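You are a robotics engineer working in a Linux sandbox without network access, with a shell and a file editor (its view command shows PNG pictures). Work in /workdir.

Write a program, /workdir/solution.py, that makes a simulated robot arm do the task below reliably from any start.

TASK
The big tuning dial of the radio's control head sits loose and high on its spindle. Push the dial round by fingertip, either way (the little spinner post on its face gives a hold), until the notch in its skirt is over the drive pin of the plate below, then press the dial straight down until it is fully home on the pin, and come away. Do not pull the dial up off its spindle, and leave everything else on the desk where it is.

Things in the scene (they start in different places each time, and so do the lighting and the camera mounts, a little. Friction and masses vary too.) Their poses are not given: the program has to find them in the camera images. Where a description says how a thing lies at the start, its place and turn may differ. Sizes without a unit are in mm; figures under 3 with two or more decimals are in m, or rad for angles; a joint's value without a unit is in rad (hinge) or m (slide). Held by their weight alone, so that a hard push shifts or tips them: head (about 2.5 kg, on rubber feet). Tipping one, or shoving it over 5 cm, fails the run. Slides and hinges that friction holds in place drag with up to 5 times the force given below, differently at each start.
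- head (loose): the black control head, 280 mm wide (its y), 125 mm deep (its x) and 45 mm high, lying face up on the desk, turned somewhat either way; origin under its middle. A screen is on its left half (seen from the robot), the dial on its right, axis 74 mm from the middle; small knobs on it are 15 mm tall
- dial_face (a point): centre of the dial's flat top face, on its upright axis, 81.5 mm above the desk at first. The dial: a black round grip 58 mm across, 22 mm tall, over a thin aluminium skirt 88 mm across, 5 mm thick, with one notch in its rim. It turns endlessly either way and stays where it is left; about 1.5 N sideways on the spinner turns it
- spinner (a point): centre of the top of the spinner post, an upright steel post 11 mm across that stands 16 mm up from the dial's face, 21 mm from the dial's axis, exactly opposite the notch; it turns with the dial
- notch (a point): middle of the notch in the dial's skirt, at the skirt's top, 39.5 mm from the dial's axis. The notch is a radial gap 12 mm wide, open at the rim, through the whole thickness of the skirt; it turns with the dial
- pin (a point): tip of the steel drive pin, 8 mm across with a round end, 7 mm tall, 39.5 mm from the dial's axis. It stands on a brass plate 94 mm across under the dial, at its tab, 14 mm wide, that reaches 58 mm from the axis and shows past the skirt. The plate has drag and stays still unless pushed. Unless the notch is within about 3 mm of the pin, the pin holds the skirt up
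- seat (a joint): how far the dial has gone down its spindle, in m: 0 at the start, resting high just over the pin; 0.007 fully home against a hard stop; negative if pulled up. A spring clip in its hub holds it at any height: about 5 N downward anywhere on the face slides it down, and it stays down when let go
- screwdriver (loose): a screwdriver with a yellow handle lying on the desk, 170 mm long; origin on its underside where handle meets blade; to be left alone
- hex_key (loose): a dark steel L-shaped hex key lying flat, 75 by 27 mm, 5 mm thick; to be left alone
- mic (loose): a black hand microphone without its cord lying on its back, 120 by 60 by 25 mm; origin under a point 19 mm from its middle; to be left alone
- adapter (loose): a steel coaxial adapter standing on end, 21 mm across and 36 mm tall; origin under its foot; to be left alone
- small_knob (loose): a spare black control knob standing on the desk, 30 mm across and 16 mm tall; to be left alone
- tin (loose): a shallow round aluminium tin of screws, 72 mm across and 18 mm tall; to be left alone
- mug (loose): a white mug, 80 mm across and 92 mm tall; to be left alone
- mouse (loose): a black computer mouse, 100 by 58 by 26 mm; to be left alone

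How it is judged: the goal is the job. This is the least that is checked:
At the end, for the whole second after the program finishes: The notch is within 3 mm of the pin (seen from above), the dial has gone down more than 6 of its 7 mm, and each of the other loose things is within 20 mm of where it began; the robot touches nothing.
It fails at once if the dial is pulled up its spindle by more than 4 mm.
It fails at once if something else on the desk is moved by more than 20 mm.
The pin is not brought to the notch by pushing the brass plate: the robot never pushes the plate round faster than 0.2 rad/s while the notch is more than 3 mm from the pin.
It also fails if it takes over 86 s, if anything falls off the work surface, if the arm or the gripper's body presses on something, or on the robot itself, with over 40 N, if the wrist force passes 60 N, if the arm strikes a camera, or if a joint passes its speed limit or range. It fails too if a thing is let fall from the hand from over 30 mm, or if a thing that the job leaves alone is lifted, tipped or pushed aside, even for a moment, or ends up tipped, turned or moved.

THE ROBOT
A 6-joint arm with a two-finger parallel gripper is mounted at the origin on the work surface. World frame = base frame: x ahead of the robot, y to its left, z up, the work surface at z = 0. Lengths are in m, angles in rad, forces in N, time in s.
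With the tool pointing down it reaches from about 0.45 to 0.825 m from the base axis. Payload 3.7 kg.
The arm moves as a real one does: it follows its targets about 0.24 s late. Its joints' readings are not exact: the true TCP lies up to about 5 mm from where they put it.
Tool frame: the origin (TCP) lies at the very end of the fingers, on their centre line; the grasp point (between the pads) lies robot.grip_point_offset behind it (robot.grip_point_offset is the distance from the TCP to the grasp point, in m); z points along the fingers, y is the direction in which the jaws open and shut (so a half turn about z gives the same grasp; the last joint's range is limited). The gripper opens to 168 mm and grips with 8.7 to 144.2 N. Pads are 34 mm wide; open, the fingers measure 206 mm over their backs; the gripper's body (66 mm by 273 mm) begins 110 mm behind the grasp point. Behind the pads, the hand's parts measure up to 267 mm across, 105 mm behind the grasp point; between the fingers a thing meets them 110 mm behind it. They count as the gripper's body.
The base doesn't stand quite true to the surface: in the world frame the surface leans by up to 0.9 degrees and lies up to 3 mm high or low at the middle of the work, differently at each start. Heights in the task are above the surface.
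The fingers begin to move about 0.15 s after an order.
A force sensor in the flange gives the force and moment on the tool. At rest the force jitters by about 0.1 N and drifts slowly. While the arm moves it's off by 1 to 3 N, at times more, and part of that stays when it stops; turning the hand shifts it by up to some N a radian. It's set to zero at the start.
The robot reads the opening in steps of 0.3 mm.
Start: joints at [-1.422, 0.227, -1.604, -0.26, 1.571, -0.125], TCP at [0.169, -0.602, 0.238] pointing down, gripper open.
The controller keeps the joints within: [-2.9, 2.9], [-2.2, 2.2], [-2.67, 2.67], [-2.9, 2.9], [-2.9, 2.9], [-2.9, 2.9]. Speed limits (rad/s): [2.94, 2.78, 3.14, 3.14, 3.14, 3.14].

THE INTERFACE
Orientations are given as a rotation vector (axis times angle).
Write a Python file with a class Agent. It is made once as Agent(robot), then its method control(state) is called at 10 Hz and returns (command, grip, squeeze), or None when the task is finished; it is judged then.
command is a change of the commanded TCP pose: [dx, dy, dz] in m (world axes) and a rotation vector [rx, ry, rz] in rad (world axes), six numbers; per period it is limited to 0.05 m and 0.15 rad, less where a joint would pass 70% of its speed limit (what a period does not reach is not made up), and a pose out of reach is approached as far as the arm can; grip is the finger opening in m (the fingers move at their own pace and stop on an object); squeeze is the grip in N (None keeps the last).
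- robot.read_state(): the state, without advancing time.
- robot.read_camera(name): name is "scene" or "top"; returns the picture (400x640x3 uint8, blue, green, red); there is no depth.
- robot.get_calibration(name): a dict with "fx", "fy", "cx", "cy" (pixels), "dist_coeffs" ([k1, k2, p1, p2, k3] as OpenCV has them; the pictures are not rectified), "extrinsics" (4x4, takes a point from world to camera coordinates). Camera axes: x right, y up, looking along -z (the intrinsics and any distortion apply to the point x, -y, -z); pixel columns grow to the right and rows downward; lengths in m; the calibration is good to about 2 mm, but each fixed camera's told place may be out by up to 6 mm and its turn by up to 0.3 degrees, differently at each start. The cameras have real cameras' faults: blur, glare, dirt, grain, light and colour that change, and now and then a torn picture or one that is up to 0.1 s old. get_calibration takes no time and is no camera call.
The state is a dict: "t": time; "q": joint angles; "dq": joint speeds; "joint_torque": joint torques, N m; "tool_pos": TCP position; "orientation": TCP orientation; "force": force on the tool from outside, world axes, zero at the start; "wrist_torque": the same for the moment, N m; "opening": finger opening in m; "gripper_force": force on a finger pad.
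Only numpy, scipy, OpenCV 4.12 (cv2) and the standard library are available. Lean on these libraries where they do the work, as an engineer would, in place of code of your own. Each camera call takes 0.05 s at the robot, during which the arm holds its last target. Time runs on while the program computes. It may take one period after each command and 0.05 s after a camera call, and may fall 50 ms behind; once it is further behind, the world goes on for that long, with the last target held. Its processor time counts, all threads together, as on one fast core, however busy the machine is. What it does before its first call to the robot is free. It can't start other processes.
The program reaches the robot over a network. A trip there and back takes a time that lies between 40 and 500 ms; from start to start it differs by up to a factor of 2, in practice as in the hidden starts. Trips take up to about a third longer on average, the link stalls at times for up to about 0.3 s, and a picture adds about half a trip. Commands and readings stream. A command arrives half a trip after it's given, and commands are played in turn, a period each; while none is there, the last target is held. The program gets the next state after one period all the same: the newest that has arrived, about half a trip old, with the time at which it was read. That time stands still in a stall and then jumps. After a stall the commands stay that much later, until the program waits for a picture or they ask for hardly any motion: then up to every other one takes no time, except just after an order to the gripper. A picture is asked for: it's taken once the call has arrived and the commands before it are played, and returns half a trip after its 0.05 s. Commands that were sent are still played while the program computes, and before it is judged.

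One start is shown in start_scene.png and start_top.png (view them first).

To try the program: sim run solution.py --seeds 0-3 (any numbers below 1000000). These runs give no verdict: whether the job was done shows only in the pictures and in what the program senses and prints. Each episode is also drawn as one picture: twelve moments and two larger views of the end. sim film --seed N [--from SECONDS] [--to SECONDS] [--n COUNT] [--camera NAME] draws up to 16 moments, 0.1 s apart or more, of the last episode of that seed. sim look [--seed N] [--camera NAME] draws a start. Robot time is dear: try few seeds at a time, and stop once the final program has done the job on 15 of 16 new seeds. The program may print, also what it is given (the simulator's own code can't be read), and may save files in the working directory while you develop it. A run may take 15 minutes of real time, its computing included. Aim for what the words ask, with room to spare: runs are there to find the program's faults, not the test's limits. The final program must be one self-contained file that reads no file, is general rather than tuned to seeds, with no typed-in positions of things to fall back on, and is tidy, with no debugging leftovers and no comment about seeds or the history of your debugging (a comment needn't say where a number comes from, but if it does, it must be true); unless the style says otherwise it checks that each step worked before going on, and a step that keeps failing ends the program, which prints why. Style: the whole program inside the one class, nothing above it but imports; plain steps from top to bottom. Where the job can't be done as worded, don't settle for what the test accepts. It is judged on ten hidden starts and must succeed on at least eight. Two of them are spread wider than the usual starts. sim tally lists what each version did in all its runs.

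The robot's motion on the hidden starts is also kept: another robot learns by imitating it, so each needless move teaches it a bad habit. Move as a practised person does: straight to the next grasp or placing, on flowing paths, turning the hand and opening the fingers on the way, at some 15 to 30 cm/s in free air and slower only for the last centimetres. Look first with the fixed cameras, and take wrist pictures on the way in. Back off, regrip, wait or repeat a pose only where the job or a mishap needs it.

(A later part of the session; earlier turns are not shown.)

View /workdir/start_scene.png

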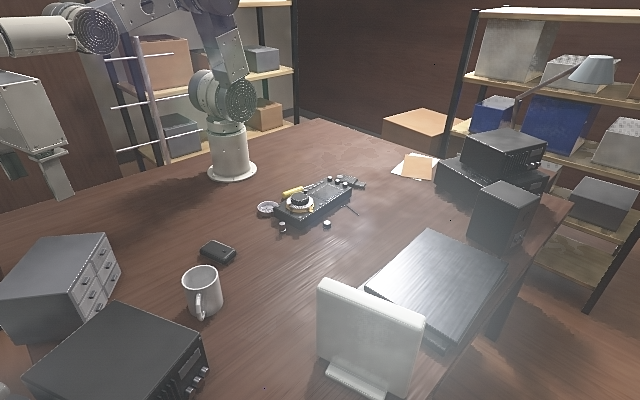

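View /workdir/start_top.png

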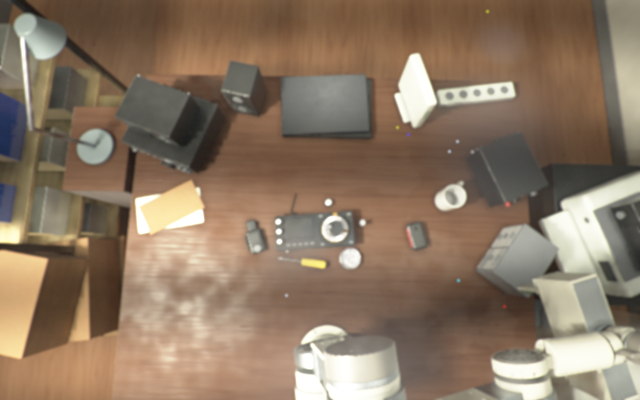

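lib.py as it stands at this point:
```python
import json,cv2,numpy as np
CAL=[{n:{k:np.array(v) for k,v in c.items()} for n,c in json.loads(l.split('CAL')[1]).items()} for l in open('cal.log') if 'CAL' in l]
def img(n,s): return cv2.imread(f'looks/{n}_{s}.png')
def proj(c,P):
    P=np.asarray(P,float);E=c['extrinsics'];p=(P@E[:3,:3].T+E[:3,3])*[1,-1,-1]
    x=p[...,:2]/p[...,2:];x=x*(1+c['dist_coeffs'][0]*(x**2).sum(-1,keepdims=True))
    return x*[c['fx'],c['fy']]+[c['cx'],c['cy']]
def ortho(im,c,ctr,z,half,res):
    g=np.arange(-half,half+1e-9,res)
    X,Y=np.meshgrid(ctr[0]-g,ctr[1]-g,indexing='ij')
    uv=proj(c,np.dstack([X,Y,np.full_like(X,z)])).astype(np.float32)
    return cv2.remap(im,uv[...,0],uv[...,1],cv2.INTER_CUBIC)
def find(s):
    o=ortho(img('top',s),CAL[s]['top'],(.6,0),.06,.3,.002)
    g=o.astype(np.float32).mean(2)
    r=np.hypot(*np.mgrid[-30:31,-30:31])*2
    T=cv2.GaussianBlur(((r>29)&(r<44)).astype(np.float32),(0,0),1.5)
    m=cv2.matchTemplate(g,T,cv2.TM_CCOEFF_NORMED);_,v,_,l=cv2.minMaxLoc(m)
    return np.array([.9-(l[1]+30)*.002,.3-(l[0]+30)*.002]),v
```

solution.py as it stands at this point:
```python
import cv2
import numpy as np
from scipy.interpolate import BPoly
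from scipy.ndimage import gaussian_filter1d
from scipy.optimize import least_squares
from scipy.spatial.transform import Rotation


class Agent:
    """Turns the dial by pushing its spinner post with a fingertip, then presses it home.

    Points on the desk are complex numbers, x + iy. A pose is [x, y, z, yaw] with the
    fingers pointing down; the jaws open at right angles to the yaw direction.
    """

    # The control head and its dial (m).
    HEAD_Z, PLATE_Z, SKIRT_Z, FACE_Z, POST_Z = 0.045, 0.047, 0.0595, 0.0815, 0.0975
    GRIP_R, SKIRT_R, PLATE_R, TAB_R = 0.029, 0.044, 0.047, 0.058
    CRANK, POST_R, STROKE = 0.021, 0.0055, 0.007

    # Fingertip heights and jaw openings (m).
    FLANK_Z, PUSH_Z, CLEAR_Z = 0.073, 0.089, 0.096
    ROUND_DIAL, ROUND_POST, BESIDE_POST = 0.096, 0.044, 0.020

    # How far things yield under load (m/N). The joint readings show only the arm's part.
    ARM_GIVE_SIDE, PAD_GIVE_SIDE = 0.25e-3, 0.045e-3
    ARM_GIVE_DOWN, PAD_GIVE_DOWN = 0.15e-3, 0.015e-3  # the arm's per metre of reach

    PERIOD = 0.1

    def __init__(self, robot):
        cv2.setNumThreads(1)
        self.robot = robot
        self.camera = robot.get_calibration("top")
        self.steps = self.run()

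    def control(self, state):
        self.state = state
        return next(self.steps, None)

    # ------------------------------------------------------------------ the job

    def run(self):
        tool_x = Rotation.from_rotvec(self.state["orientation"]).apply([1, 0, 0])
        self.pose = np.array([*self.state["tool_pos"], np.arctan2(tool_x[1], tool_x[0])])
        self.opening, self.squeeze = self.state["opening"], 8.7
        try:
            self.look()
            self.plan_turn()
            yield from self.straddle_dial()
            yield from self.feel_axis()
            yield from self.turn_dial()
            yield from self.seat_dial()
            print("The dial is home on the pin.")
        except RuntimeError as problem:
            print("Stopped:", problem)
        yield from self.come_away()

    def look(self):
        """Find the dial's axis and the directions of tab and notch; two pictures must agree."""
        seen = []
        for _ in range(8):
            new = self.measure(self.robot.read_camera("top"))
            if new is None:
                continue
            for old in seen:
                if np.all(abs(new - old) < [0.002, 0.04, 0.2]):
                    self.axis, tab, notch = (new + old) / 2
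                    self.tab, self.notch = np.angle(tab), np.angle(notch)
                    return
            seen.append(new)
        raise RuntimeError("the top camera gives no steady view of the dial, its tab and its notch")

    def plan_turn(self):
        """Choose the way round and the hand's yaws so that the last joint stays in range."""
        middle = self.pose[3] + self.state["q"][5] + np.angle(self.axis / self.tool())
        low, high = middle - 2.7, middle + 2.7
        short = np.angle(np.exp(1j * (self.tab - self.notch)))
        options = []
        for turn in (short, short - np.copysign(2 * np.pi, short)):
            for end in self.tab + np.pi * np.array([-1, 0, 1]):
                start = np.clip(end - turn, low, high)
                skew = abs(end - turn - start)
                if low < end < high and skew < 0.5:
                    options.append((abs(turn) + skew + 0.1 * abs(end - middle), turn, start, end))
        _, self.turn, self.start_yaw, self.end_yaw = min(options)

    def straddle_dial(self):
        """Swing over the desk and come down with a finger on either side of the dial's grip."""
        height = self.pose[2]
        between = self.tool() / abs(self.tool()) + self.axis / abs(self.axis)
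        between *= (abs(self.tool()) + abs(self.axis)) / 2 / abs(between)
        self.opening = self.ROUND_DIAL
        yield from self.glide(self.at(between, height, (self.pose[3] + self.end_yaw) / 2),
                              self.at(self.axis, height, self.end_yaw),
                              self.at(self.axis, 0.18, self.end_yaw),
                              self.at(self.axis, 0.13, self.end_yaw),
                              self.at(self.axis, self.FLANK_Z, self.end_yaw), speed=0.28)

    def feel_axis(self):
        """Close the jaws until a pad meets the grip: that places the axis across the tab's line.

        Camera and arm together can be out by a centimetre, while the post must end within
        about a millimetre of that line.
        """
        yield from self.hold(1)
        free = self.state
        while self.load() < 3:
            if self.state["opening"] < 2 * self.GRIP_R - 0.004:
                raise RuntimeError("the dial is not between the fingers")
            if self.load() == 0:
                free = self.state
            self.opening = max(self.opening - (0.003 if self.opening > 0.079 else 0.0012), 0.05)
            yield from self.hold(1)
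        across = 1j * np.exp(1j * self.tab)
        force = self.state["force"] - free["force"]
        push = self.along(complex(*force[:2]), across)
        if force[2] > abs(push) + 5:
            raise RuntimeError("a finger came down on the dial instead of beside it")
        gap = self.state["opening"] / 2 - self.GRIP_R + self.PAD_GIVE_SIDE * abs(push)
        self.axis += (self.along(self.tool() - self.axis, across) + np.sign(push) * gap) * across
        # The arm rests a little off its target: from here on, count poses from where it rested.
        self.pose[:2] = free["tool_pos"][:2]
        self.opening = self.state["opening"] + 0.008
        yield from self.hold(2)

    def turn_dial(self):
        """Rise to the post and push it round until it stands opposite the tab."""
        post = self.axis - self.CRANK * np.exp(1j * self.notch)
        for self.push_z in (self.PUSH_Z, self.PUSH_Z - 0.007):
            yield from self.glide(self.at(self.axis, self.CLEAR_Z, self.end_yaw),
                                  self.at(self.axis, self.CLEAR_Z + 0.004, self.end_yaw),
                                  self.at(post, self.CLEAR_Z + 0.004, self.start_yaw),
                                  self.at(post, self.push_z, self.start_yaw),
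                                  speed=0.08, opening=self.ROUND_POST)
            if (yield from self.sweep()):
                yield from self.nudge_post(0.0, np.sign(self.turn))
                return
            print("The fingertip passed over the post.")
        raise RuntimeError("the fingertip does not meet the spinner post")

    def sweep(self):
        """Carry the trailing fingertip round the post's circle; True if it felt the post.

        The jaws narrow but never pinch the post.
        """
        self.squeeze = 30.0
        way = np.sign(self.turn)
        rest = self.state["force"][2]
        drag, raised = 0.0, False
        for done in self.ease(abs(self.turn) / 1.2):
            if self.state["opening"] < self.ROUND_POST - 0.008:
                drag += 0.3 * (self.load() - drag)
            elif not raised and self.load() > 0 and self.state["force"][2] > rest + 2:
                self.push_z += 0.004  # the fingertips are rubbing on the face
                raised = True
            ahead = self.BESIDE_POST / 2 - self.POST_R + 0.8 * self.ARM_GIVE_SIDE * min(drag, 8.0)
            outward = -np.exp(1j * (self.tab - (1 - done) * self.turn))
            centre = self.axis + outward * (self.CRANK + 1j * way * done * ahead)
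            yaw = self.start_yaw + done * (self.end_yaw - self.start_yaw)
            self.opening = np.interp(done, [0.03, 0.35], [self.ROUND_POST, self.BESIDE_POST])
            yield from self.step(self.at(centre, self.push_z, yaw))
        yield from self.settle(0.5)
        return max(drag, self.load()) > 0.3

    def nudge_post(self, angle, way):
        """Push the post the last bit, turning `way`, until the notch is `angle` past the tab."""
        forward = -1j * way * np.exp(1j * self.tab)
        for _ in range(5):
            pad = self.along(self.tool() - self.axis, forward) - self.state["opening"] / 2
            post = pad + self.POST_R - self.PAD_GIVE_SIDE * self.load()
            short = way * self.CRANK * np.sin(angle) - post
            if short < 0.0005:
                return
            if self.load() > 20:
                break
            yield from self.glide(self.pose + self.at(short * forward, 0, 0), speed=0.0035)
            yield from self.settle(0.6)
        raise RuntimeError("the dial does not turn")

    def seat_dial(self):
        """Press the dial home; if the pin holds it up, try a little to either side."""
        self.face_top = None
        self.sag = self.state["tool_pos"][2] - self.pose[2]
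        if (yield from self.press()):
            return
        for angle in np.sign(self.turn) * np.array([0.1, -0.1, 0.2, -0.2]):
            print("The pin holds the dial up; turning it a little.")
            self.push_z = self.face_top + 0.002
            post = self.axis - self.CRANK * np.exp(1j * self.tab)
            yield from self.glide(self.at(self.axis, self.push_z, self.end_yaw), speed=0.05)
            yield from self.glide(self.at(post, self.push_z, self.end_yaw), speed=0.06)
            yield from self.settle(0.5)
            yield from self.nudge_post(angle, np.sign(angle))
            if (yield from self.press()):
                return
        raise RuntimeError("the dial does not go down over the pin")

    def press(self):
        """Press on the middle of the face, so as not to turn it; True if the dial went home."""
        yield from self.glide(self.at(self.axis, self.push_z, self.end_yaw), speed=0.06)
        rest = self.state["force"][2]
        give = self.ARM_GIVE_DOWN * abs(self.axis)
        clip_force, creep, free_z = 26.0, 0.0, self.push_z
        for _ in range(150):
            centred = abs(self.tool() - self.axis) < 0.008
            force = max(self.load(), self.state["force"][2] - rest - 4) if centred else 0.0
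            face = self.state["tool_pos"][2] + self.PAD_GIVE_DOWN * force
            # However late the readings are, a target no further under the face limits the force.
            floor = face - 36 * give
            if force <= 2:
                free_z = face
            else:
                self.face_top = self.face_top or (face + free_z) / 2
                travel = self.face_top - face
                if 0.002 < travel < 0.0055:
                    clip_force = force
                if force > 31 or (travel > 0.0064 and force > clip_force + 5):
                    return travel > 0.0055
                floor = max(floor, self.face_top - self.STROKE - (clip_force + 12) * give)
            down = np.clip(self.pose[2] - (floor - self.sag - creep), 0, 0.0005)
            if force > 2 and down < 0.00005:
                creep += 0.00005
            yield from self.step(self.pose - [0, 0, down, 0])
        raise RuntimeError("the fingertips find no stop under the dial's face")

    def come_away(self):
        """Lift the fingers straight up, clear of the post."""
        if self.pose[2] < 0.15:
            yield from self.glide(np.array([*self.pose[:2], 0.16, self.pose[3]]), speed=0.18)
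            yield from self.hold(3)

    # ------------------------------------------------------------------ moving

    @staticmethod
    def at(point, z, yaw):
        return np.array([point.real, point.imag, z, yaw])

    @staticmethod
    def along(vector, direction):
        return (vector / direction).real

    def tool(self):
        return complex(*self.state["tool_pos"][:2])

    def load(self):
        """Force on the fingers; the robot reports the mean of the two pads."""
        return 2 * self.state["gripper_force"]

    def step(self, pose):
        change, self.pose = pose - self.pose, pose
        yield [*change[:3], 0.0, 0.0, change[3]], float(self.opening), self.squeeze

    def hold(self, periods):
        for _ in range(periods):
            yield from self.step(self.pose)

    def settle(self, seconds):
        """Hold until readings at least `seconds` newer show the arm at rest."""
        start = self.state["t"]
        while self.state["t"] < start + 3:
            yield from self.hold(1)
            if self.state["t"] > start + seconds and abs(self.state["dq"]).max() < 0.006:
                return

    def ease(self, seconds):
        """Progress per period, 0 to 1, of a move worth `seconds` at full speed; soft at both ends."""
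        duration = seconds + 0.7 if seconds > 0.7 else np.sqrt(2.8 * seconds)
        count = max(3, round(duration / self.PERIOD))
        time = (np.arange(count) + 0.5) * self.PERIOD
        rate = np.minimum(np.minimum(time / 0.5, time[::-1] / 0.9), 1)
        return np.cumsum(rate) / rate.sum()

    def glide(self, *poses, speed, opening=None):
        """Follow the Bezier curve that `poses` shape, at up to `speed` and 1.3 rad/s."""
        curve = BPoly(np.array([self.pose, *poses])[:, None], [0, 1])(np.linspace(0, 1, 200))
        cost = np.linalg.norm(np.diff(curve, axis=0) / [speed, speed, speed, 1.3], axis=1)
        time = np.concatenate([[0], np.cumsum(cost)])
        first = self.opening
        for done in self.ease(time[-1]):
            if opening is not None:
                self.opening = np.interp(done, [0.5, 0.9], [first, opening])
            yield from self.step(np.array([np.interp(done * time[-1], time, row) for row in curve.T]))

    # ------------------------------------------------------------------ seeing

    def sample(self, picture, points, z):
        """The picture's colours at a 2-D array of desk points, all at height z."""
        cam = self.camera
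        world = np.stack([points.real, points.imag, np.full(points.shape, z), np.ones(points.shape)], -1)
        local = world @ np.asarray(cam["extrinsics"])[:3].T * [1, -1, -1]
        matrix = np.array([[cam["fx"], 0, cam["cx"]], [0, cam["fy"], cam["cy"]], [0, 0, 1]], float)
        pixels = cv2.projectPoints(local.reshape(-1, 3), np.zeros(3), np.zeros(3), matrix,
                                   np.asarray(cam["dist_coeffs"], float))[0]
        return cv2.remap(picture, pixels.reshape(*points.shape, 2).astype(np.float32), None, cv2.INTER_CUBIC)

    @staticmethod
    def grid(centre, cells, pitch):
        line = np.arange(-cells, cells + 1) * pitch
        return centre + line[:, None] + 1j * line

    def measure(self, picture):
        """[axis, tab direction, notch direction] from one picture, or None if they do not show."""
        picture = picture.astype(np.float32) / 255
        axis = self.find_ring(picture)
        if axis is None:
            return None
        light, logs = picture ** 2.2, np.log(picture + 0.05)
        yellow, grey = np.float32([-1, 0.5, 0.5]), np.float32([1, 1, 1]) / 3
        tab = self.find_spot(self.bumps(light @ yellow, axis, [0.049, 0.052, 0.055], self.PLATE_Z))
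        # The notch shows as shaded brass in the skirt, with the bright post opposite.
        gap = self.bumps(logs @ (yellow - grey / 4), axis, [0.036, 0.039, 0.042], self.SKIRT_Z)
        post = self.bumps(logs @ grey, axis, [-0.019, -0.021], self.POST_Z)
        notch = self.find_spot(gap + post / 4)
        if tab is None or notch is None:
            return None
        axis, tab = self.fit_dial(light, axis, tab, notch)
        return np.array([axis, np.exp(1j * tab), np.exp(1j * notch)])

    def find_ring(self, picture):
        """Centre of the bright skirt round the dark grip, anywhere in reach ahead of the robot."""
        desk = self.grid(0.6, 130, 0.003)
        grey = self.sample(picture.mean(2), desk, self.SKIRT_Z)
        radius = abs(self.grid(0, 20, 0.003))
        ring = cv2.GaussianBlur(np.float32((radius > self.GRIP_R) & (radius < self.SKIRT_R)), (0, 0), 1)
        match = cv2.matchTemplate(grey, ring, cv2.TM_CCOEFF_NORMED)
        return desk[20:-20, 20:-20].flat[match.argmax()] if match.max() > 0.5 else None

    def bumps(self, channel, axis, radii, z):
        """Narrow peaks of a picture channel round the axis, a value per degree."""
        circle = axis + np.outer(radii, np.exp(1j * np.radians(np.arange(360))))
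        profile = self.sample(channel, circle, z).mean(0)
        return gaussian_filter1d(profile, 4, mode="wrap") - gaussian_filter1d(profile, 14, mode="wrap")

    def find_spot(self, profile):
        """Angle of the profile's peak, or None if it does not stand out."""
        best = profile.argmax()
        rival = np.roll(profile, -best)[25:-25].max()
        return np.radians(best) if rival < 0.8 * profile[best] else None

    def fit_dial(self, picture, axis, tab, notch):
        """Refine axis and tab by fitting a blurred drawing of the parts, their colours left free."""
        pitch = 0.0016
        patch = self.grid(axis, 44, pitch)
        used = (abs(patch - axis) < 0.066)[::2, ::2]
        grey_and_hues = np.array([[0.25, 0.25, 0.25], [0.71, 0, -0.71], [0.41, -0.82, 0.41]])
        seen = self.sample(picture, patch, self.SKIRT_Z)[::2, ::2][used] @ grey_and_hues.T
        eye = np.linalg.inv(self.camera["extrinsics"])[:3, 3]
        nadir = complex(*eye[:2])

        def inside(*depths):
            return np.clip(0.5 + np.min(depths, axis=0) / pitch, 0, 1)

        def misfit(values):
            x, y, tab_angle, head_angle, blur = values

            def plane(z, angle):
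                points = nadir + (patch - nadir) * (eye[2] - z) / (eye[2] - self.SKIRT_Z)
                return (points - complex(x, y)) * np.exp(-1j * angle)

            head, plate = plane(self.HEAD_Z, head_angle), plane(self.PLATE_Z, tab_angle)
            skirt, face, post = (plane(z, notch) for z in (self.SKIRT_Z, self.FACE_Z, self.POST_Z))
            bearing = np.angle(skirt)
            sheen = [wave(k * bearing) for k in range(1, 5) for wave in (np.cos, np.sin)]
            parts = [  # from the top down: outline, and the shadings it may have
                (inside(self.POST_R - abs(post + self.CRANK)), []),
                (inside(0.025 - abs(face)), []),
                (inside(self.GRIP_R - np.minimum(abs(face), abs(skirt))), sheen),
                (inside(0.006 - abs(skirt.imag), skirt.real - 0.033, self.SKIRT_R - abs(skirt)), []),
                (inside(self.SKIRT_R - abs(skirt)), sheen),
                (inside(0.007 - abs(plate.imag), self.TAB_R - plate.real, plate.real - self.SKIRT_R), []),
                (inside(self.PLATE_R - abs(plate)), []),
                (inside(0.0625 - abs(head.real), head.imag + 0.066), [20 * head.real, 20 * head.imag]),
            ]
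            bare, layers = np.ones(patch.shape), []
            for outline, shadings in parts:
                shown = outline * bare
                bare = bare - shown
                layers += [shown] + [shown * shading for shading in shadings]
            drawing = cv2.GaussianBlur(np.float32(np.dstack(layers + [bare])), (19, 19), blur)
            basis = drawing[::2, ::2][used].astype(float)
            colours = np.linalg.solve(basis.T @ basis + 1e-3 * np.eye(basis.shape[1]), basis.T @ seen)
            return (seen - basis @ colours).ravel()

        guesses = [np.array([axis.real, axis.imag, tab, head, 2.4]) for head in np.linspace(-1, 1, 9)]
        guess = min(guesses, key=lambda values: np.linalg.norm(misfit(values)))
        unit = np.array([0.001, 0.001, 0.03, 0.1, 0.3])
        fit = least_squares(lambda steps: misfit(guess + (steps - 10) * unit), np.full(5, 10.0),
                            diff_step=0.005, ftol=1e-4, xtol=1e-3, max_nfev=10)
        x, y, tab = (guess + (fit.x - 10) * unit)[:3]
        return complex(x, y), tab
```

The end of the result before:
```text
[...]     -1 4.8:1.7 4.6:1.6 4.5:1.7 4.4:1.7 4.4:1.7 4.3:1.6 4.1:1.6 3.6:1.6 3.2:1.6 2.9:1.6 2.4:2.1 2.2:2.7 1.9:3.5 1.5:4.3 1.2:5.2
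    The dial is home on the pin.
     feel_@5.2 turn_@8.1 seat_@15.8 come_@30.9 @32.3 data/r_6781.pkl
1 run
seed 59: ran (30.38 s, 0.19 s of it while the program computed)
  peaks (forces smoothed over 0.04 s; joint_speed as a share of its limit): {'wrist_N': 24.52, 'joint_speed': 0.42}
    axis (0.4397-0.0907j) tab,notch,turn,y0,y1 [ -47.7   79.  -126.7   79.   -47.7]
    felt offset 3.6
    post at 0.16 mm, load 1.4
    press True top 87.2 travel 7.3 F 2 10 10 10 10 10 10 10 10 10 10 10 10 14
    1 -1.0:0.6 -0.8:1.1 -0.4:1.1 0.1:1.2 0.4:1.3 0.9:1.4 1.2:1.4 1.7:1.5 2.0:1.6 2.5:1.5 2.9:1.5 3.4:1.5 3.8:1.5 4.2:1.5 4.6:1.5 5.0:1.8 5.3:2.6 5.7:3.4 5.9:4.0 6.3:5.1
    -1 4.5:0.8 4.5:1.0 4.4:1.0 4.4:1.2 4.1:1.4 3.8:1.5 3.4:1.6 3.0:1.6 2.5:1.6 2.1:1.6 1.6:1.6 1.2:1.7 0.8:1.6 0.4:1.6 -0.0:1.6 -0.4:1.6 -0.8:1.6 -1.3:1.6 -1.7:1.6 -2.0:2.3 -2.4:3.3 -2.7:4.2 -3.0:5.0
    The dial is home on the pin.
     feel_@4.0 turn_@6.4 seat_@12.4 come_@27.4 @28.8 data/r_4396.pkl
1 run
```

```bash
cd /workdir; python3 - <<'E'
import pickle,numpy as np
from scipy.spatial.transform import Rotation as R
np.set_printoptions(precision=2,suppress=True,linewidth=200)
for f in('4210','6781','4396'):
    L,_,I=pickle.load(open(f'data/r_{f}.pkl','rb'));u=np.exp(1j*I['tab']);print(f,np.degrees(I['tab']))
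    k=[i for i,l in enumerate(L) if l['tag'].startswith('turn')][0];j=[i for i,l in enumerate(L) if l['tag'].startswith('seat')][0]
    for i in list(range(k-7,k+7))+[j-3,j,j+3]+list(range(j+14,j+60,8)):
        l=L[i];M=R.from_rotvec(l['orientation']).as_matrix();p=(complex(*l['tool_pos'][:2])-I['axis'])/u*1e3;F=complex(*(l['force']-L[k-10 if i<j-3 else j+12]['force'])[:2])/u
        print(i,l['tag'][:5],'yaw %.2f cmd %.2f'%(np.degrees(np.arctan2(M[1,0],M[0,0])),np.degrees(l['cmd'][3])),'tilt',np.degrees(M[:2,2]),'u %.2f t %.2f z %.1f o %.1f gf %.1f Fu %.1f Ft %.1f'%(p.real,p.imag,l['tool_pos'][2]*1e3,l['opening']*1e3,l['gripper_force'],F.real,F.imag),'Mz %.3f'%l['wrist_torque'][2])
E
```

```text
4210 16.596224452501367
63 feel_ yaw 16.60 cmd 16.60 tilt [-0.  0.] u -0.03 t -1.43 z 73.5 o 66.3 gf 0.0 Fu -0.3 Ft 0.1 Mz -0.022
64 feel_ yaw 16.60 cmd 16.60 tilt [-0.  0.] u -0.03 t -1.43 z 73.5 o 64.4 gf 0.0 Fu -0.3 Ft 0.2 Mz -0.027
65 feel_ yaw 16.60 cmd 16.60 tilt [0. 0.] u -0.02 t -1.43 z 73.5 o 63.2 gf 0.0 Fu -0.0 Ft 0.1 Mz -0.026
66 feel_ yaw 16.59 cmd 16.60 tilt [0. 0.] u -0.02 t -1.43 z 73.5 o 62.0 gf 0.0 Fu 0.0 Ft -0.0 Mz -0.021
67 feel_ yaw 16.59 cmd 16.60 tilt [-0.  0.] u -0.03 t -1.43 z 73.5 o 61.1 gf 0.0 Fu -0.1 Ft 0.3 Mz -0.020
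68 feel_ yaw 16.60 cmd 16.60 tilt [-0.    0.05] u 0.03 t -1.12 z 73.5 o 59.9 gf 2.0 Fu -0.8 Ft 4.1 Mz 0.021
69 feel_ yaw 16.61 cmd 16.60 tilt [-0.02  0.12] u 0.05 t -0.59 z 73.5 o 58.7 gf 2.8 Fu -1.2 Ft 6.0 Mz 0.031
70 turn_ yaw 16.62 cmd 16.60 tilt [-0.03  0.18] u 0.09 t -0.18 z 73.4 o 57.8 gf 8.7 Fu -1.3 Ft 5.3 Mz 0.033
71 turn_ yaw 16.63 cmd 16.58 tilt [-0.03  0.18] u 0.09 t -0.18 z 73.4 o 57.8 gf 8.7 Fu -1.4 Ft 5.3 Mz 0.030
72 turn_ yaw 16.63 cmd 16.32 tilt [-0.03  0.18] u 0.09 t -0.18 z 73.4 o 57.8 gf 8.7 Fu -1.4 Ft 5.1 Mz 0.024
73 turn_ yaw 16.63 cmd 14.78 tilt [-0.03  0.18] u 0.09 t -0.18 z 73.5 o 57.8 gf 8.7 Fu -1.2 Ft 5.0 Mz 0.029
74 turn_ yaw 16.63 cmd 10.06 tilt [-0.02  0.17] u 0.08 t -0.22 z 73.4 o 58.4 gf 0.9 Fu -0.6 Ft 3.1 Mz 0.013
75 turn_ yaw 16.62 cmd 3.28 tilt [-0.01  0.04] u -0.05 t -0.95 z 73.5 o 66.6 gf 0.0 Fu -0.2 Ft 0.5 Mz -0.022
76 turn_ yaw 16.62 cmd -3.89 tilt [-0.01  0.04] u -0.06 t -0.95 z 73.4 o 67.8 gf 0.0 Fu -0.2 Ft 0.6 Mz -0.030
125 turn_ yaw 16.46 cmd 16.60 tilt [ 0.01 -0.01] u -21.15 t -4.54 z 89.5 o 20.1 gf 0.5 Fu 0.9 Ft 0.8 Mz -0.035
128 seat_ yaw 16.58 cmd 16.60 tilt [-0.02 -0.02] u -21.25 t -4.69 z 89.3 o 20.1 gf 0.5 Fu 0.3 Ft 1.0 Mz -0.027
131 seat_ yaw 16.60 cmd 16.60 tilt [-0.02 -0.01] u -21.15 t -4.70 z 89.4 o 20.1 gf 0.5 Fu -0.3 Ft 1.2 Mz -0.014
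142 seat_ yaw 16.61 cmd 16.60 tilt [-0.02  0.  ] u -2.54 t -0.50 z 89.4 o 20.1 gf 0.0 Fu -0.2 Ft -0.4 Mz -0.023
150 seat_ yaw 16.60 cmd 16.60 tilt [0.07 0.01] u 0.69 t -0.12 z 88.0 o 20.1 gf 0.0 Fu -0.5 Ft -0.5 Mz -0.006
158 seat_ yaw 16.60 cmd 16.60 tilt [0.   0.01] u 0.03 t 0.02 z 85.4 o 20.1 gf 0.0 Fu -0.2 Ft -0.1 Mz -0.027
166 seat_ yaw 16.60 cmd 16.60 tilt [0.03 0.01] u 0.25 t 0.05 z 82.9 o 20.1 gf 3.3 Fu -3.5 Ft 2.4 Mz 0.029
174 seat_ yaw 16.61 cmd 16.60 tilt [0.05 0.01] u 0.32 t 0.07 z 80.8 o 20.1 gf 3.3 Fu -3.2 Ft 1.6 Mz 0.007
182 seat_ yaw 16.61 cmd 16.60 tilt [0.05 0.01] u 0.33 t 0.08 z 78.8 o 20.1 gf 3.3 Fu -3.6 Ft 2.5 Mz 0.016
6781 54.1084537791219
62 feel_ yaw 54.11 cmd 54.11 tilt [-0.  0.] u -0.32 t -2.05 z 73.5 o 66.6 gf 0.0 Fu -0.1 Ft -0.1 Mz 0.049
63 feel_ yaw 54.11 cmd 54.11 tilt [-0.  0.] u -0.32 t -2.05 z 73.5 o 65.4 gf 0.0 Fu -0.1 Ft 0.1 Mz 0.045
64 feel_ yaw 54.11 cmd 54.11 tilt [-0.  0.] u -0.32 t -2.05 z 73.5 o 64.1 gf 0.0 Fu 0.2 Ft 0.1 Mz 0.047
65 feel_ yaw 54.11 cmd 54.11 tilt [-0.  0.] u -0.32 t -2.05 z 73.5 o 62.9 gf 0.0 Fu -0.2 Ft 0.0 Mz 0.042
66 feel_ yaw 54.11 cmd 54.11 tilt [-0.  0.] u -0.32 t -2.04 z 73.5 o 61.7 gf 0.8 Fu -0.2 Ft 1.8 Mz 0.041
67 feel_ yaw 54.11 cmd 54.11 tilt [-0.01  0.05] u -0.13 t -1.75 z 73.4 o 60.5 gf 5.5 Fu -1.6 Ft 11.3 Mz 0.044
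68 feel_ yaw 54.11 cmd 54.11 tilt [-0.02  0.15] u 0.25 t -1.34 z 73.1 o 59.3 gf 8.1 Fu -1.2 Ft 15.9 Mz 0.029
69 turn_ yaw 54.11 cmd 54.11 tilt [-0.04  0.17] u 0.27 t -1.14 z 72.9 o 58.4 gf 7.4 Fu -0.7 Ft 14.5 Mz 0.015
70 turn_ yaw 54.11 cmd 54.07 tilt [-0.03  0.17] u 0.30 t -1.15 z 73.0 o 57.8 gf 8.7 Fu -0.2 Ft 12.7 Mz 0.030
71 turn_ yaw 54.11 cmd 53.66 tilt [-0.03  0.17] u 0.30 t -1.15 z 73.0 o 57.8 gf 8.7 Fu 0.0 Ft 12.8 Mz 0.017
72 turn_ yaw 54.11 cmd 51.40 tilt [-0.03  0.17] u 0.30 t -1.15 z 73.0 o 57.8 gf 8.7 Fu -0.2 Ft 12.9 Mz 0.019
73 turn_ yaw 54.11 cmd 45.95 tilt [-0.04  0.11] u -0.03 t -1.37 z 73.0 o 61.1 gf 0.0 Fu 0.2 Ft 0.1 Mz 0.042
74 turn_ yaw 54.11 cmd 38.92 tilt [-0.04  0.06] u -0.28 t -1.52 z 73.1 o 67.8 gf 0.0 Fu -0.4 Ft 0.2 Mz 0.043
75 turn_ yaw 54.11 cmd 31.63 tilt [-0.04  0.06] u -0.29 t -1.53 z 73.1 o 68.4 gf 0.0 Fu -0.3 Ft 0.0 Mz 0.044
143 turn_ yaw 53.78 cmd 54.11 tilt [-0.02 -0.04] u -20.91 t -4.66 z 89.4 o 20.1 gf 0.6 Fu 0.1 Ft 1.8 Mz 0.054
146 seat_ yaw 54.08 cmd 54.11 tilt [ 0. -0.] u -20.95 t -5.01 z 89.6 o 20.1 gf 0.6 Fu 0.2 Ft 1.8 Mz 0.056
149 seat_ yaw 54.11 cmd 54.11 tilt [ 0. -0.] u -20.98 t -5.07 z 89.6 o 20.1 gf 0.6 Fu 0.3 Ft 1.7 Mz 0.046
160 seat_ yaw 54.13 cmd 54.11 tilt [ 0. -0.] u -2.75 t -0.67 z 89.5 o 20.1 gf 0.0 Fu 0.1 Ft 0.1 Mz 0.051
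168 seat_ yaw 54.11 cmd 54.11 tilt [ 0.04 -0.01] u 0.09 t -0.38 z 87.2 o 20.1 gf 0.0 Fu -1.0 Ft -0.4 Mz 0.046
176 seat_ yaw 54.12 cmd 54.11 tilt [ 0.09 -0.03] u 0.25 t -0.50 z 84.5 o 20.1 gf 5.3 Fu -2.5 Ft 6.0 Mz 0.024
184 seat_ yaw 54.12 cmd 54.11 tilt [ 0.09 -0.03] u 0.26 t -0.51 z 81.8 o 20.1 gf 6.0 Fu -2.6 Ft 6.9 Mz 0.108
192 seat_ yaw 54.12 cmd 54.11 tilt [ 0.1  -0.03] u 0.28 t -0.55 z 79.3 o 20.1 gf 7.1 Fu -3.1 Ft 7.9 Mz 0.106
200 seat_ yaw 54.12 cmd 54.11 tilt [ 0.17 -0.05] u 0.45 t -0.83 z 79.1 o 20.1 gf 14.5 Fu -8.1 Ft 19.4 Mz 0.083
4396 -47.74687615388917
49 feel_ yaw -47.75 cmd -47.75 tilt [ 0. -0.] u 0.42 t -3.84 z 73.9 o 71.1 gf 0.0 Fu 0.1 Ft -0.1 Mz -0.054
50 feel_ yaw -47.75 cmd -47.75 tilt [ 0. -0.] u 0.41 t -3.84 z 73.9 o 69.3 gf 0.0 Fu 0.2 Ft 0.0 Mz -0.057
51 feel_ yaw -47.75 cmd -47.75 tilt [ 0. -0.] u 0.41 t -3.84 z 73.9 o 68.4 gf 0.0 Fu 0.3 Ft -0.1 Mz -0.049
52 feel_ yaw -47.75 cmd -47.75 tilt [0. 0.] u 0.41 t -3.84 z 73.9 o 67.2 gf 0.0 Fu 0.2 Ft 0.1 Mz -0.048
53 feel_ yaw -47.75 cmd -47.75 tilt [-0. -0.] u 0.41 t -3.84 z 73.9 o 66.3 gf 0.0 Fu 0.3 Ft -0.1 Mz -0.047
54 feel_ yaw -47.75 cmd -47.75 tilt [0.04 0.06] u 0.35 t -3.44 z 74.0 o 64.4 gf 2.4 Fu 0.6 Ft 4.7 Mz -0.093
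55 feel_ yaw -47.76 cmd -47.75 tilt [0.09 0.14] u 0.19 t -2.97 z 74.1 o 63.5 gf 3.6 Fu 1.3 Ft 6.8 Mz -0.105
56 turn_ yaw -47.75 cmd -47.75 tilt [0.12 0.21] u 0.02 t -2.56 z 74.1 o 62.3 gf 4.7 Fu 1.1 Ft 8.0 Mz -0.103
57 turn_ yaw -47.75 cmd -47.72 tilt [0.16 0.29] u -0.16 t -2.09 z 74.1 o 61.4 gf 5.8 Fu 1.3 Ft 10.8 Mz -0.114
58 turn_ yaw -47.75 cmd -47.44 tilt [0.16 0.29] u -0.20 t -2.12 z 74.1 o 60.8 gf 2.6 Fu 0.4 Ft 5.1 Mz -0.085
59 turn_ yaw -47.76 cmd -45.74 tilt [0.05 0.03] u 0.46 t -3.57 z 74.0 o 69.9 gf 0.0 Fu 0.0 Ft -0.2 Mz -0.049
60 turn_ yaw -47.76 cmd -40.76 tilt [0.05 0.03] u 0.46 t -3.56 z 74.0 o 72.0 gf 0.0 Fu 0.4 Ft 0.1 Mz -0.048
61 turn_ yaw -47.76 cmd -33.83 tilt [-0.08  0.07] u -0.23 t -3.92 z 73.6 o 72.4 gf 0.0 Fu 0.4 Ft -0.0 Mz -0.049
62 turn_ yaw -47.76 cmd -26.59 tilt [-0.19  0.1 ] u -0.81 t -4.30 z 74.2 o 72.4 gf 0.0 Fu -0.2 Ft -0.4 Mz -0.057
113 turn_ yaw -47.44 cmd -47.75 tilt [-0.07 -0.02] u -21.24 t 4.11 z 89.5 o 20.1 gf 0.7 Fu -1.6 Ft -1.8 Mz -0.083
116 seat_ yaw -47.72 cmd -47.75 tilt [-0.01 -0.01] u -21.03 t 4.76 z 89.9 o 20.1 gf 0.7 Fu -1.4 Ft -1.7 Mz -0.061
119 seat_ yaw -47.74 cmd -47.75 tilt [-0.01  0.  ] u -21.03 t 4.88 z 89.9 o 20.1 gf 0.7 Fu -0.9 Ft -1.9 Mz -0.063
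130 seat_ yaw -47.75 cmd -47.75 tilt [0.02 0.02] u -0.60 t 0.31 z 89.9 o 20.1 gf 0.0 Fu -0.3 Ft -0.1 Mz -0.071
138 seat_ yaw -47.75 cmd -47.75 tilt [ 0.03 -0.02] u 0.25 t 0.11 z 87.1 o 20.1 gf 1.2 Fu -1.2 Ft -0.5 Mz -0.066
146 seat_ yaw -47.75 cmd -47.75 tilt [ 0.08 -0.05] u 0.57 t 0.14 z 84.9 o 20.1 gf 5.1 Fu -5.1 Ft -3.2 Mz -0.089
154 seat_ yaw -47.75 cmd -47.75 tilt [ 0.07 -0.06] u 0.59 t 0.13 z 82.5 o 20.1 gf 5.1 Fu -4.3 Ft -2.6 Mz -0.061
162 seat_ yaw -47.75 cmd -47.75 tilt [ 0.08 -0.06] u 0.62 t 0.14 z 80.3 o 20.1 gf 5.1 Fu -4.4 Ft -2.3 Mz -0.060
170 seat_ yaw -47.75 cmd -47.75 tilt [ 0.1  -0.08] u 0.78 t 0.15 z 79.7 o 20.1 gf 10.3 Fu -8.9 Ft -5.0 Mz -0.071
```

```bash
cd /workdir; python3 - <<'E'
s=open('solution.py').read()
def rep(a,b):
    global s
    assert s.count(a)==1,a
    s=s.replace(a,b)
rep('0.25e-3, 0.045e-3','0.25e-3, 0.025e-3')
a=s.index('        yield from self.hold(1)\n        free = self.state');b=s.index('    def turn_dial')
s=s[:a]+'''        yield from self.hold(1)
        free = self.state
        while self.load() < 1:
            if self.state["opening"] < 2 * self.GRIP_R - 0.004:
                raise RuntimeError("the dial is not between the fingers")
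            free = self.state if self.load() == 0 else free
            self.opening = max(self.opening - (0.003 if self.opening > 0.079 else 0.0011), 0.05)
            yield from self.hold(1)

        # Let go at once. Orders under way still close the jaws a little: use the last touch.
        touch = self.state
        self.opening = touch["opening"] + 0.008
        for _ in range(20):
            yield from self.hold(1)
            if self.state["opening"] > touch["opening"] + 0.001:
                break
            if self.state["opening"] <= touch["opening"]:
                touch = self.state
        across = 1j * np.exp(1j * self.tab)
        force = touch["force"] - free["force"]
        push = self.along(complex(*force[:2]), across)
        if force[2] > abs(push) + 10:
            raise RuntimeError("a finger came down on the dial instead of beside it")
        gap = max(touch["opening"] / 2 - self.GRIP_R, 0)
        hand = self.along(complex(*touch["tool_pos"][:2]) - self.axis, across)
        self.axis += (hand + np.sign(push) * gap + self.PAD_GIVE_SIDE * push) * across
        # The arm rests a little off its target: from here on, count poses from where it rested.
        self.pose[:2] = free["tool_pos"][:2]

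'''+s[b:]
open('solution.py','w').write(s)
E
cat > tail3.py <<'E'


Dev = Agent
class Agent(Dev):
    def seat_dial(s):
        yield from Dev.seat_dial(s)
        z=s.face_top-.004;u=np.exp(1j*s.tab);post=s.axis-s.CRANK*u
        yield from s.glide(s.at(s.axis,z,s.end_yaw),speed=.05)
        yield from s.glide(s.at(post,z,s.end_yaw),speed=.06)
        E=[]
        for w in(-1,1):
            f=-1j*w*u;out=[]
            yield from s.glide(s.at(post+.0025*f,z,s.end_yaw),speed=.02)
            yield from s.settle(.5)
            for i in range(70):
                yield from s.step(s.pose+s.at(.0001*f,0,0))
                p=s.along(s.tool()-s.axis,f)-s.state['opening']/2+s.POST_R
                if s.load()>0: out.append((w*np.degrees(p/s.CRANK),s.load()))
                if s.load()>2.5: break
            print(w,' '.join('%.1f:%.1f'%o for o in out[:2]+out[-4:]));E.append([o for o in out if o[1]<1.9][-1][0])
        print('CENTRE %.1f width %.1f'%(np.mean(E),E[1]-E[0]))
E
cat solution.py tail.py tail3.py > dev.py; for s in 5-6 8-9 11 18 60; do sim run dev.py --seeds $s | grep -v -e drawn -e printed -e ' run$'; done
```

```text
seed 5: ran (36.68 s, 0.24 s of it while the program computed)
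  peaks (forces smoothed over 0.04 s; joint_speed as a share of its limit): {'wrist_N': 22.48, 'joint_speed': 0.41}
    axis (0.5048-0.0896j) tab,notch,turn,y0,y1 [ -26.3  158.  -184.3  137.5  -26.3]
    felt offset -0.5
    post at 0.22 mm, load 1.4
    press True top 83.5 travel 7.5 F 3 9 11 11 11 11 12 12 12 12 11 11 11 12 17
    -1 -0.4:0.0 -0.7:0.3 -2.0:1.3 -2.2:1.6 -2.5:2.2 -2.7:2.7
    1 -1.9:0.0 -1.7:0.2 4.8:1.5 5.1:2.0 5.3:2.5 5.4:2.9
    CENTRE 1.3 width 7.0
    The dial is home on the pin.
     feel_@4.2 turn_@7.7 seat_@15.1 come_@33.6 @35.1 data/r_5048.pkl
seed 6: ran (37.23 s, 0.18 s of it while the program computed)
  peaks (forces smoothed over 0.04 s; joint_speed as a share of its limit): {'wrist_N': 30.06, 'joint_speed': 0.41}
    axis (0.4757+0.0282j) tab,notch,turn,y0,y1 [  53.  -125.5  178.5 -125.5   53. ]
    felt offset -2.6
    post at 0.06 mm, load 1.0
    press True top 88.0 travel 7.3 F 4 10 10 10 10 10 10 10 10 10 10 10 10 10 10
    -1 0.6:0.3 0.4:0.8 -5.4:1.5 -5.7:1.9 -5.8:2.3 -6.0:2.8
    1 -5.2:0.0 -5.0:0.5 1.1:1.6 1.4:1.6 1.6:2.0 1.8:2.6
    CENTRE -2.0 width 6.8
    The dial is home on the pin.
     feel_@5.3 turn_@8.3 seat_@16.0 come_@34.1 @35.5 data/r_4757.pkl
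seed 8: ran (35.26 s, 0.33 s of it while the program computed)
  peaks (forces smoothed over 0.04 s; joint_speed as a share of its limit): {'wrist_N': 37.98, 'joint_speed': 0.41}
    axis (0.5303+0.0718j) tab,notch,turn,y0,y1 [  41.1 -178.  -140.9    2.  -138.9]
    felt offset -0.9
    post at 0.12 mm, load 1.0
    press True top 84.6 travel 7.1 F 9 10 10 10 10 10 10 10 10 10
    -1 -0.3:0.3 -0.5:0.7 -0.6:1.1 -0.8:1.6 -1.0:2.2 -1.1:2.6
    1 -0.1:0.2 0.1:0.7 6.1:1.5 6.4:1.7 6.6:2.1 6.8:2.6
    CENTRE 2.8 width 7.2
    The dial is home on the pin.
     feel_@5.0 turn_@8.4 seat_@14.9 come_@32.3 @33.7 data/r_5302.pkl
seed 9: ran (34.02 s, 0.33 s of it while the program computed)
  peaks (forces smoothed over 0.04 s; joint_speed as a share of its limit): {'wrist_N': 32.89, 'joint_speed': 0.42}
    axis (0.5952-0.0178j) tab,notch,turn,y0,y1 [  7.2 -98.5 105.7 -98.5   7.2]
    felt offset -2.7
    post at 0.42 mm, load 1.6
    press True top 83.9 travel 7.2 F 3 11 11 11 11 11 11 11 11 11
    -1 1.8:0.0 1.7:0.4 -1.2:1.8 -1.3:2.1 -1.4:2.4 -1.6:2.8
    1 -0.8:0.0 -0.6:0.3 5.8:1.5 6.0:1.8 6.2:2.2 6.4:2.6
    CENTRE 2.4 width 7.2
    The dial is home on the pin.
     feel_@4.9 turn_@7.9 seat_@13.3 come_@31.0 @32.4 data/r_5951.pkl
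seed 11: ran (35.04 s, 0.23 s of it while the program computed)
  peaks (forces smoothed over 0.04 s; joint_speed as a share of its limit): {'wrist_N': 31.07, 'joint_speed': 0.39}
    axis (0.4776-0.0403j) tab,notch,turn,y0,y1 [-20.4 -87.   66.6 -87.  -20.4]
    felt offset 1.5
    post at 0.03 mm, load 1.1
    press True top 82.4 travel 7.2 F 5 10 10 10 10 10 10 10 10 10 10 10 10 10
    -1 -0.2:0.3 -0.4:0.8 -1.7:1.5 -1.9:2.1 -2.0:2.3 -2.2:2.7
    1 -1.3:0.1 -1.0:0.6 5.3:1.5 5.5:2.0 5.7:2.5 5.9:2.8
    CENTRE 1.8 width 7.0
    The dial is home on the pin.
     feel_@4.6 turn_@8.0 seat_@12.5 come_@31.9 @33.3 data/r_4776.pkl
seed 18: ran (36.22 s, 0.39 s of it while the program computed)
  peaks (forces smoothed over 0.04 s; joint_speed as a share of its limit): {'wrist_N': 21.12, 'joint_speed': 0.42}
    axis (0.5491+0.0603j) tab,notch,turn,y0,y1 [   2.2  174.  -171.8  153.8    2.2]
    felt offset -3.3
    post at 0.59 mm, load 1.7
    press True top 88.2 travel 7.3 F 2 10 10 10 10 10 10 10 10 10 10 10 10 10 13 14 15
    -1 -1.8:0.2 -2.0:0.7 -5.3:1.6 -5.5:2.0 -5.6:2.3 -5.7:2.6
    1 -4.8:0.2 -4.5:0.7 1.5:1.6 1.7:1.6 2.0:2.1 2.2:2.5
    CENTRE -1.8 width 7.0
    The dial is home on the pin.
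     feel_@5.1 turn_@8.2 seat_@15.2 come_@33.2 @34.6 data/r_5490.pkl
seed 60: ran (36.77 s, 0.21 s of it while the program computed)
  peaks (forces smoothed over 0.04 s; joint_speed as a share of its limit): {'wrist_N': 31.97, 'joint_speed': 0.42}
    axis (0.6782-0.1341j) tab,notch,turn,y0,y1 [  54.1 -127.   181.1 -127.    54.1]
    felt offset 0.8
    post at 0.41 mm, load 1.2
    press True top 86.5 travel 7.0 F 4 11 11 11 11 11 11 11 11 11 11
    -1 1.6:0.0 1.4:0.4 0.2:1.3 -0.1:1.6 -0.3:2.0 -0.5:2.6
    1 0.1:0.0 0.3:0.3 6.4:1.5 6.7:1.6 6.8:2.0 7.1:2.6
    CENTRE 3.3 width 6.8
    The dial is home on the pin.
     feel_@5.2 turn_@8.6 seat_@16.3 come_@33.7 @35.0 data/r_6781.pkl
```

```bash
cd /workdir; cat > tail4.py <<'E'


Dev = Agent
class Agent(Dev):
    def seat_dial(s): yield from s.hold(1)
    def turn_dial(s):
        u=np.exp(1j*s.tab);t=1j*u
        for du,dt,z in((0,0,.073),(-.013,0,.073),(.013,0,.073),(0,0,.079),(0,.002,.073),(0,-.002,.073)):
            s.opening=.066
            yield from s.hold(2)
            yield from s.glide(s.at(s.axis+du*u+dt*t,z,s.end_yaw),speed=.05)
            yield from s.settle(.5)
            f0=s.state['force'];o=[]
            for i in range(22):
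                s.opening=max(.056,s.opening-.0007)
                yield from s.hold(1)
                if s.load()>0:
                    F=s.along(complex(*(s.state['force']-f0)[:2]),t);h=s.along(s.tool()-s.axis,t)*1e3;g=s.state['opening']*1e3
                    o.append('o%.1f F%.1f c%.2f'%(g,F,h+np.sign(F)*max(g/2-29,0)))
            print(du,dt,z,'|',' | '.join(o[:3]+o[-1:]))
        s.opening=.07
        yield from s.hold(3)
E
cat solution.py tail.py tail4.py > dev.py; for s in 6 9; do sim run dev.py --seeds $s | grep -v -e drawn -e printed -e ' run$'; done
python3 - <<'E'
import glob,pickle
from lib import *
T=[]
for f in sorted(glob.glob('data/p_*')):
    d=pickle.load(open(f,'rb'));im=np.mean(d['top'],0).astype(np.float32);c=d['a0']*np.exp(.6j);u=np.exp(1j*d['tab'])
    g=np.arange(-.17,.17,.0005);W=c+u*(g[200:-200,None]+1j*g);uv=proj(d['cal'],np.dstack([W.real,W.imag,np.full(W.shape,.47)])).astype(np.float32)
    T.append(cv2.remap(im,uv[...,0],uv[...,1],cv2.INTER_CUBIC))
cv2.imwrite('v.png',np.vstack([np.hstack(T[:2]),np.hstack(T[2:])]).clip(0,255).astype(np.uint8))
E
```

View /workdir/v.png

```text
seed 6: ran (35.13 s, 0.18 s of it while the program computed)
  peaks (forces smoothed over 0.04 s; joint_speed as a share of its limit): {'wrist_N': 18.28, 'joint_speed': 0.22}
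    axis (0.4757+0.0282j) tab,notch,turn,y0,y1 [  53.  -125.5  178.5 -125.5   53. ]
    0 0 0.073 | o57.8 F1.4 c0.06 | o57.8 F1.5 c0.06 | o57.8 F1.5 c0.06 | o57.8 F1.6 c0.06
    -0.013 0 0.073 | o58.1 F-0.1 c-0.02 | o57.5 F-1.0 c-0.05 | o57.5 F-0.7 c-0.05 | o57.5 F-0.8 c-0.05
    0.013 0 0.073 | o58.7 F0.6 c0.32 | o57.8 F3.2 c0.18 | o57.8 F2.8 c0.21 | o57.8 F2.6 c0.20
    0 0 0.079 | o58.1 F0.7 c0.04 | o57.5 F1.6 c0.04 | o57.5 F1.4 c0.04 | o57.5 F1.6 c0.04
    0 0.002 0.073 | o61.4 F-1.8 c0.24 | o60.8 F-4.5 c0.37 | o60.2 F-7.0 c0.45 | o57.8 F-9.4 c1.16
    0 -0.002 0.073 | o62.9 F3.2 c0.63 | o62.3 F6.8 c0.53 | o61.7 F9.8 c0.49 | o57.8 F15.5 c-0.55
    The dial is home on the pin.
     feel_@5.3 turn_@8.3 seat_@31.8 come_@31.9 @33.4 data/r_4757.pkl
seed 9: ran (33.82 s, 0.33 s of it while the program computed)
  peaks (forces smoothed over 0.04 s; joint_speed as a share of its limit): {'wrist_N': 10.19, 'joint_speed': 0.17}
    axis (0.5952-0.0178j) tab,notch,turn,y0,y1 [  7.2 -98.5 105.7 -98.5   7.2]
    0 0 0.073 | o57.8 F-2.6 c-0.13 | o57.8 F-1.2 c-0.17 | o57.8 F-0.7 c-0.17 | o57.8 F-1.0 c-0.18
    -0.013 0 0.073 | o58.4 F-1.4 c-0.23 | o57.8 F-1.8 c-0.29 | o57.8 F-1.5 c-0.31 | o57.8 F-1.4 c-0.30
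    0.013 0 0.073 | o58.1 F-0.3 c-0.05 | o57.5 F-1.1 c-0.03 | o57.2 F-1.2 c-0.03 | o57.2 F-1.3 c-0.03
    0 0 0.079 | o58.4 F0.5 c0.20 | o57.5 F-0.9 c-0.15 | o57.2 F-0.8 c-0.16 | o57.2 F-0.8 c-0.16
    0 0.002 0.073 | o62.3 F-0.5 c-0.17 | o61.7 F-2.9 c0.02 | o61.1 F-3.7 c0.09 | o57.8 F-7.6 c0.25
    0 -0.002 0.073 | o61.4 F0.9 c-0.22 | o60.8 F3.7 c-0.37 | o60.2 F5.7 c-0.40 | o57.8 F9.2 c-0.44
    The dial is home on the pin.
     feel_@4.9 turn_@7.9 seat_@30.6 come_@30.7 @32.2 data/r_5951.pkl
```

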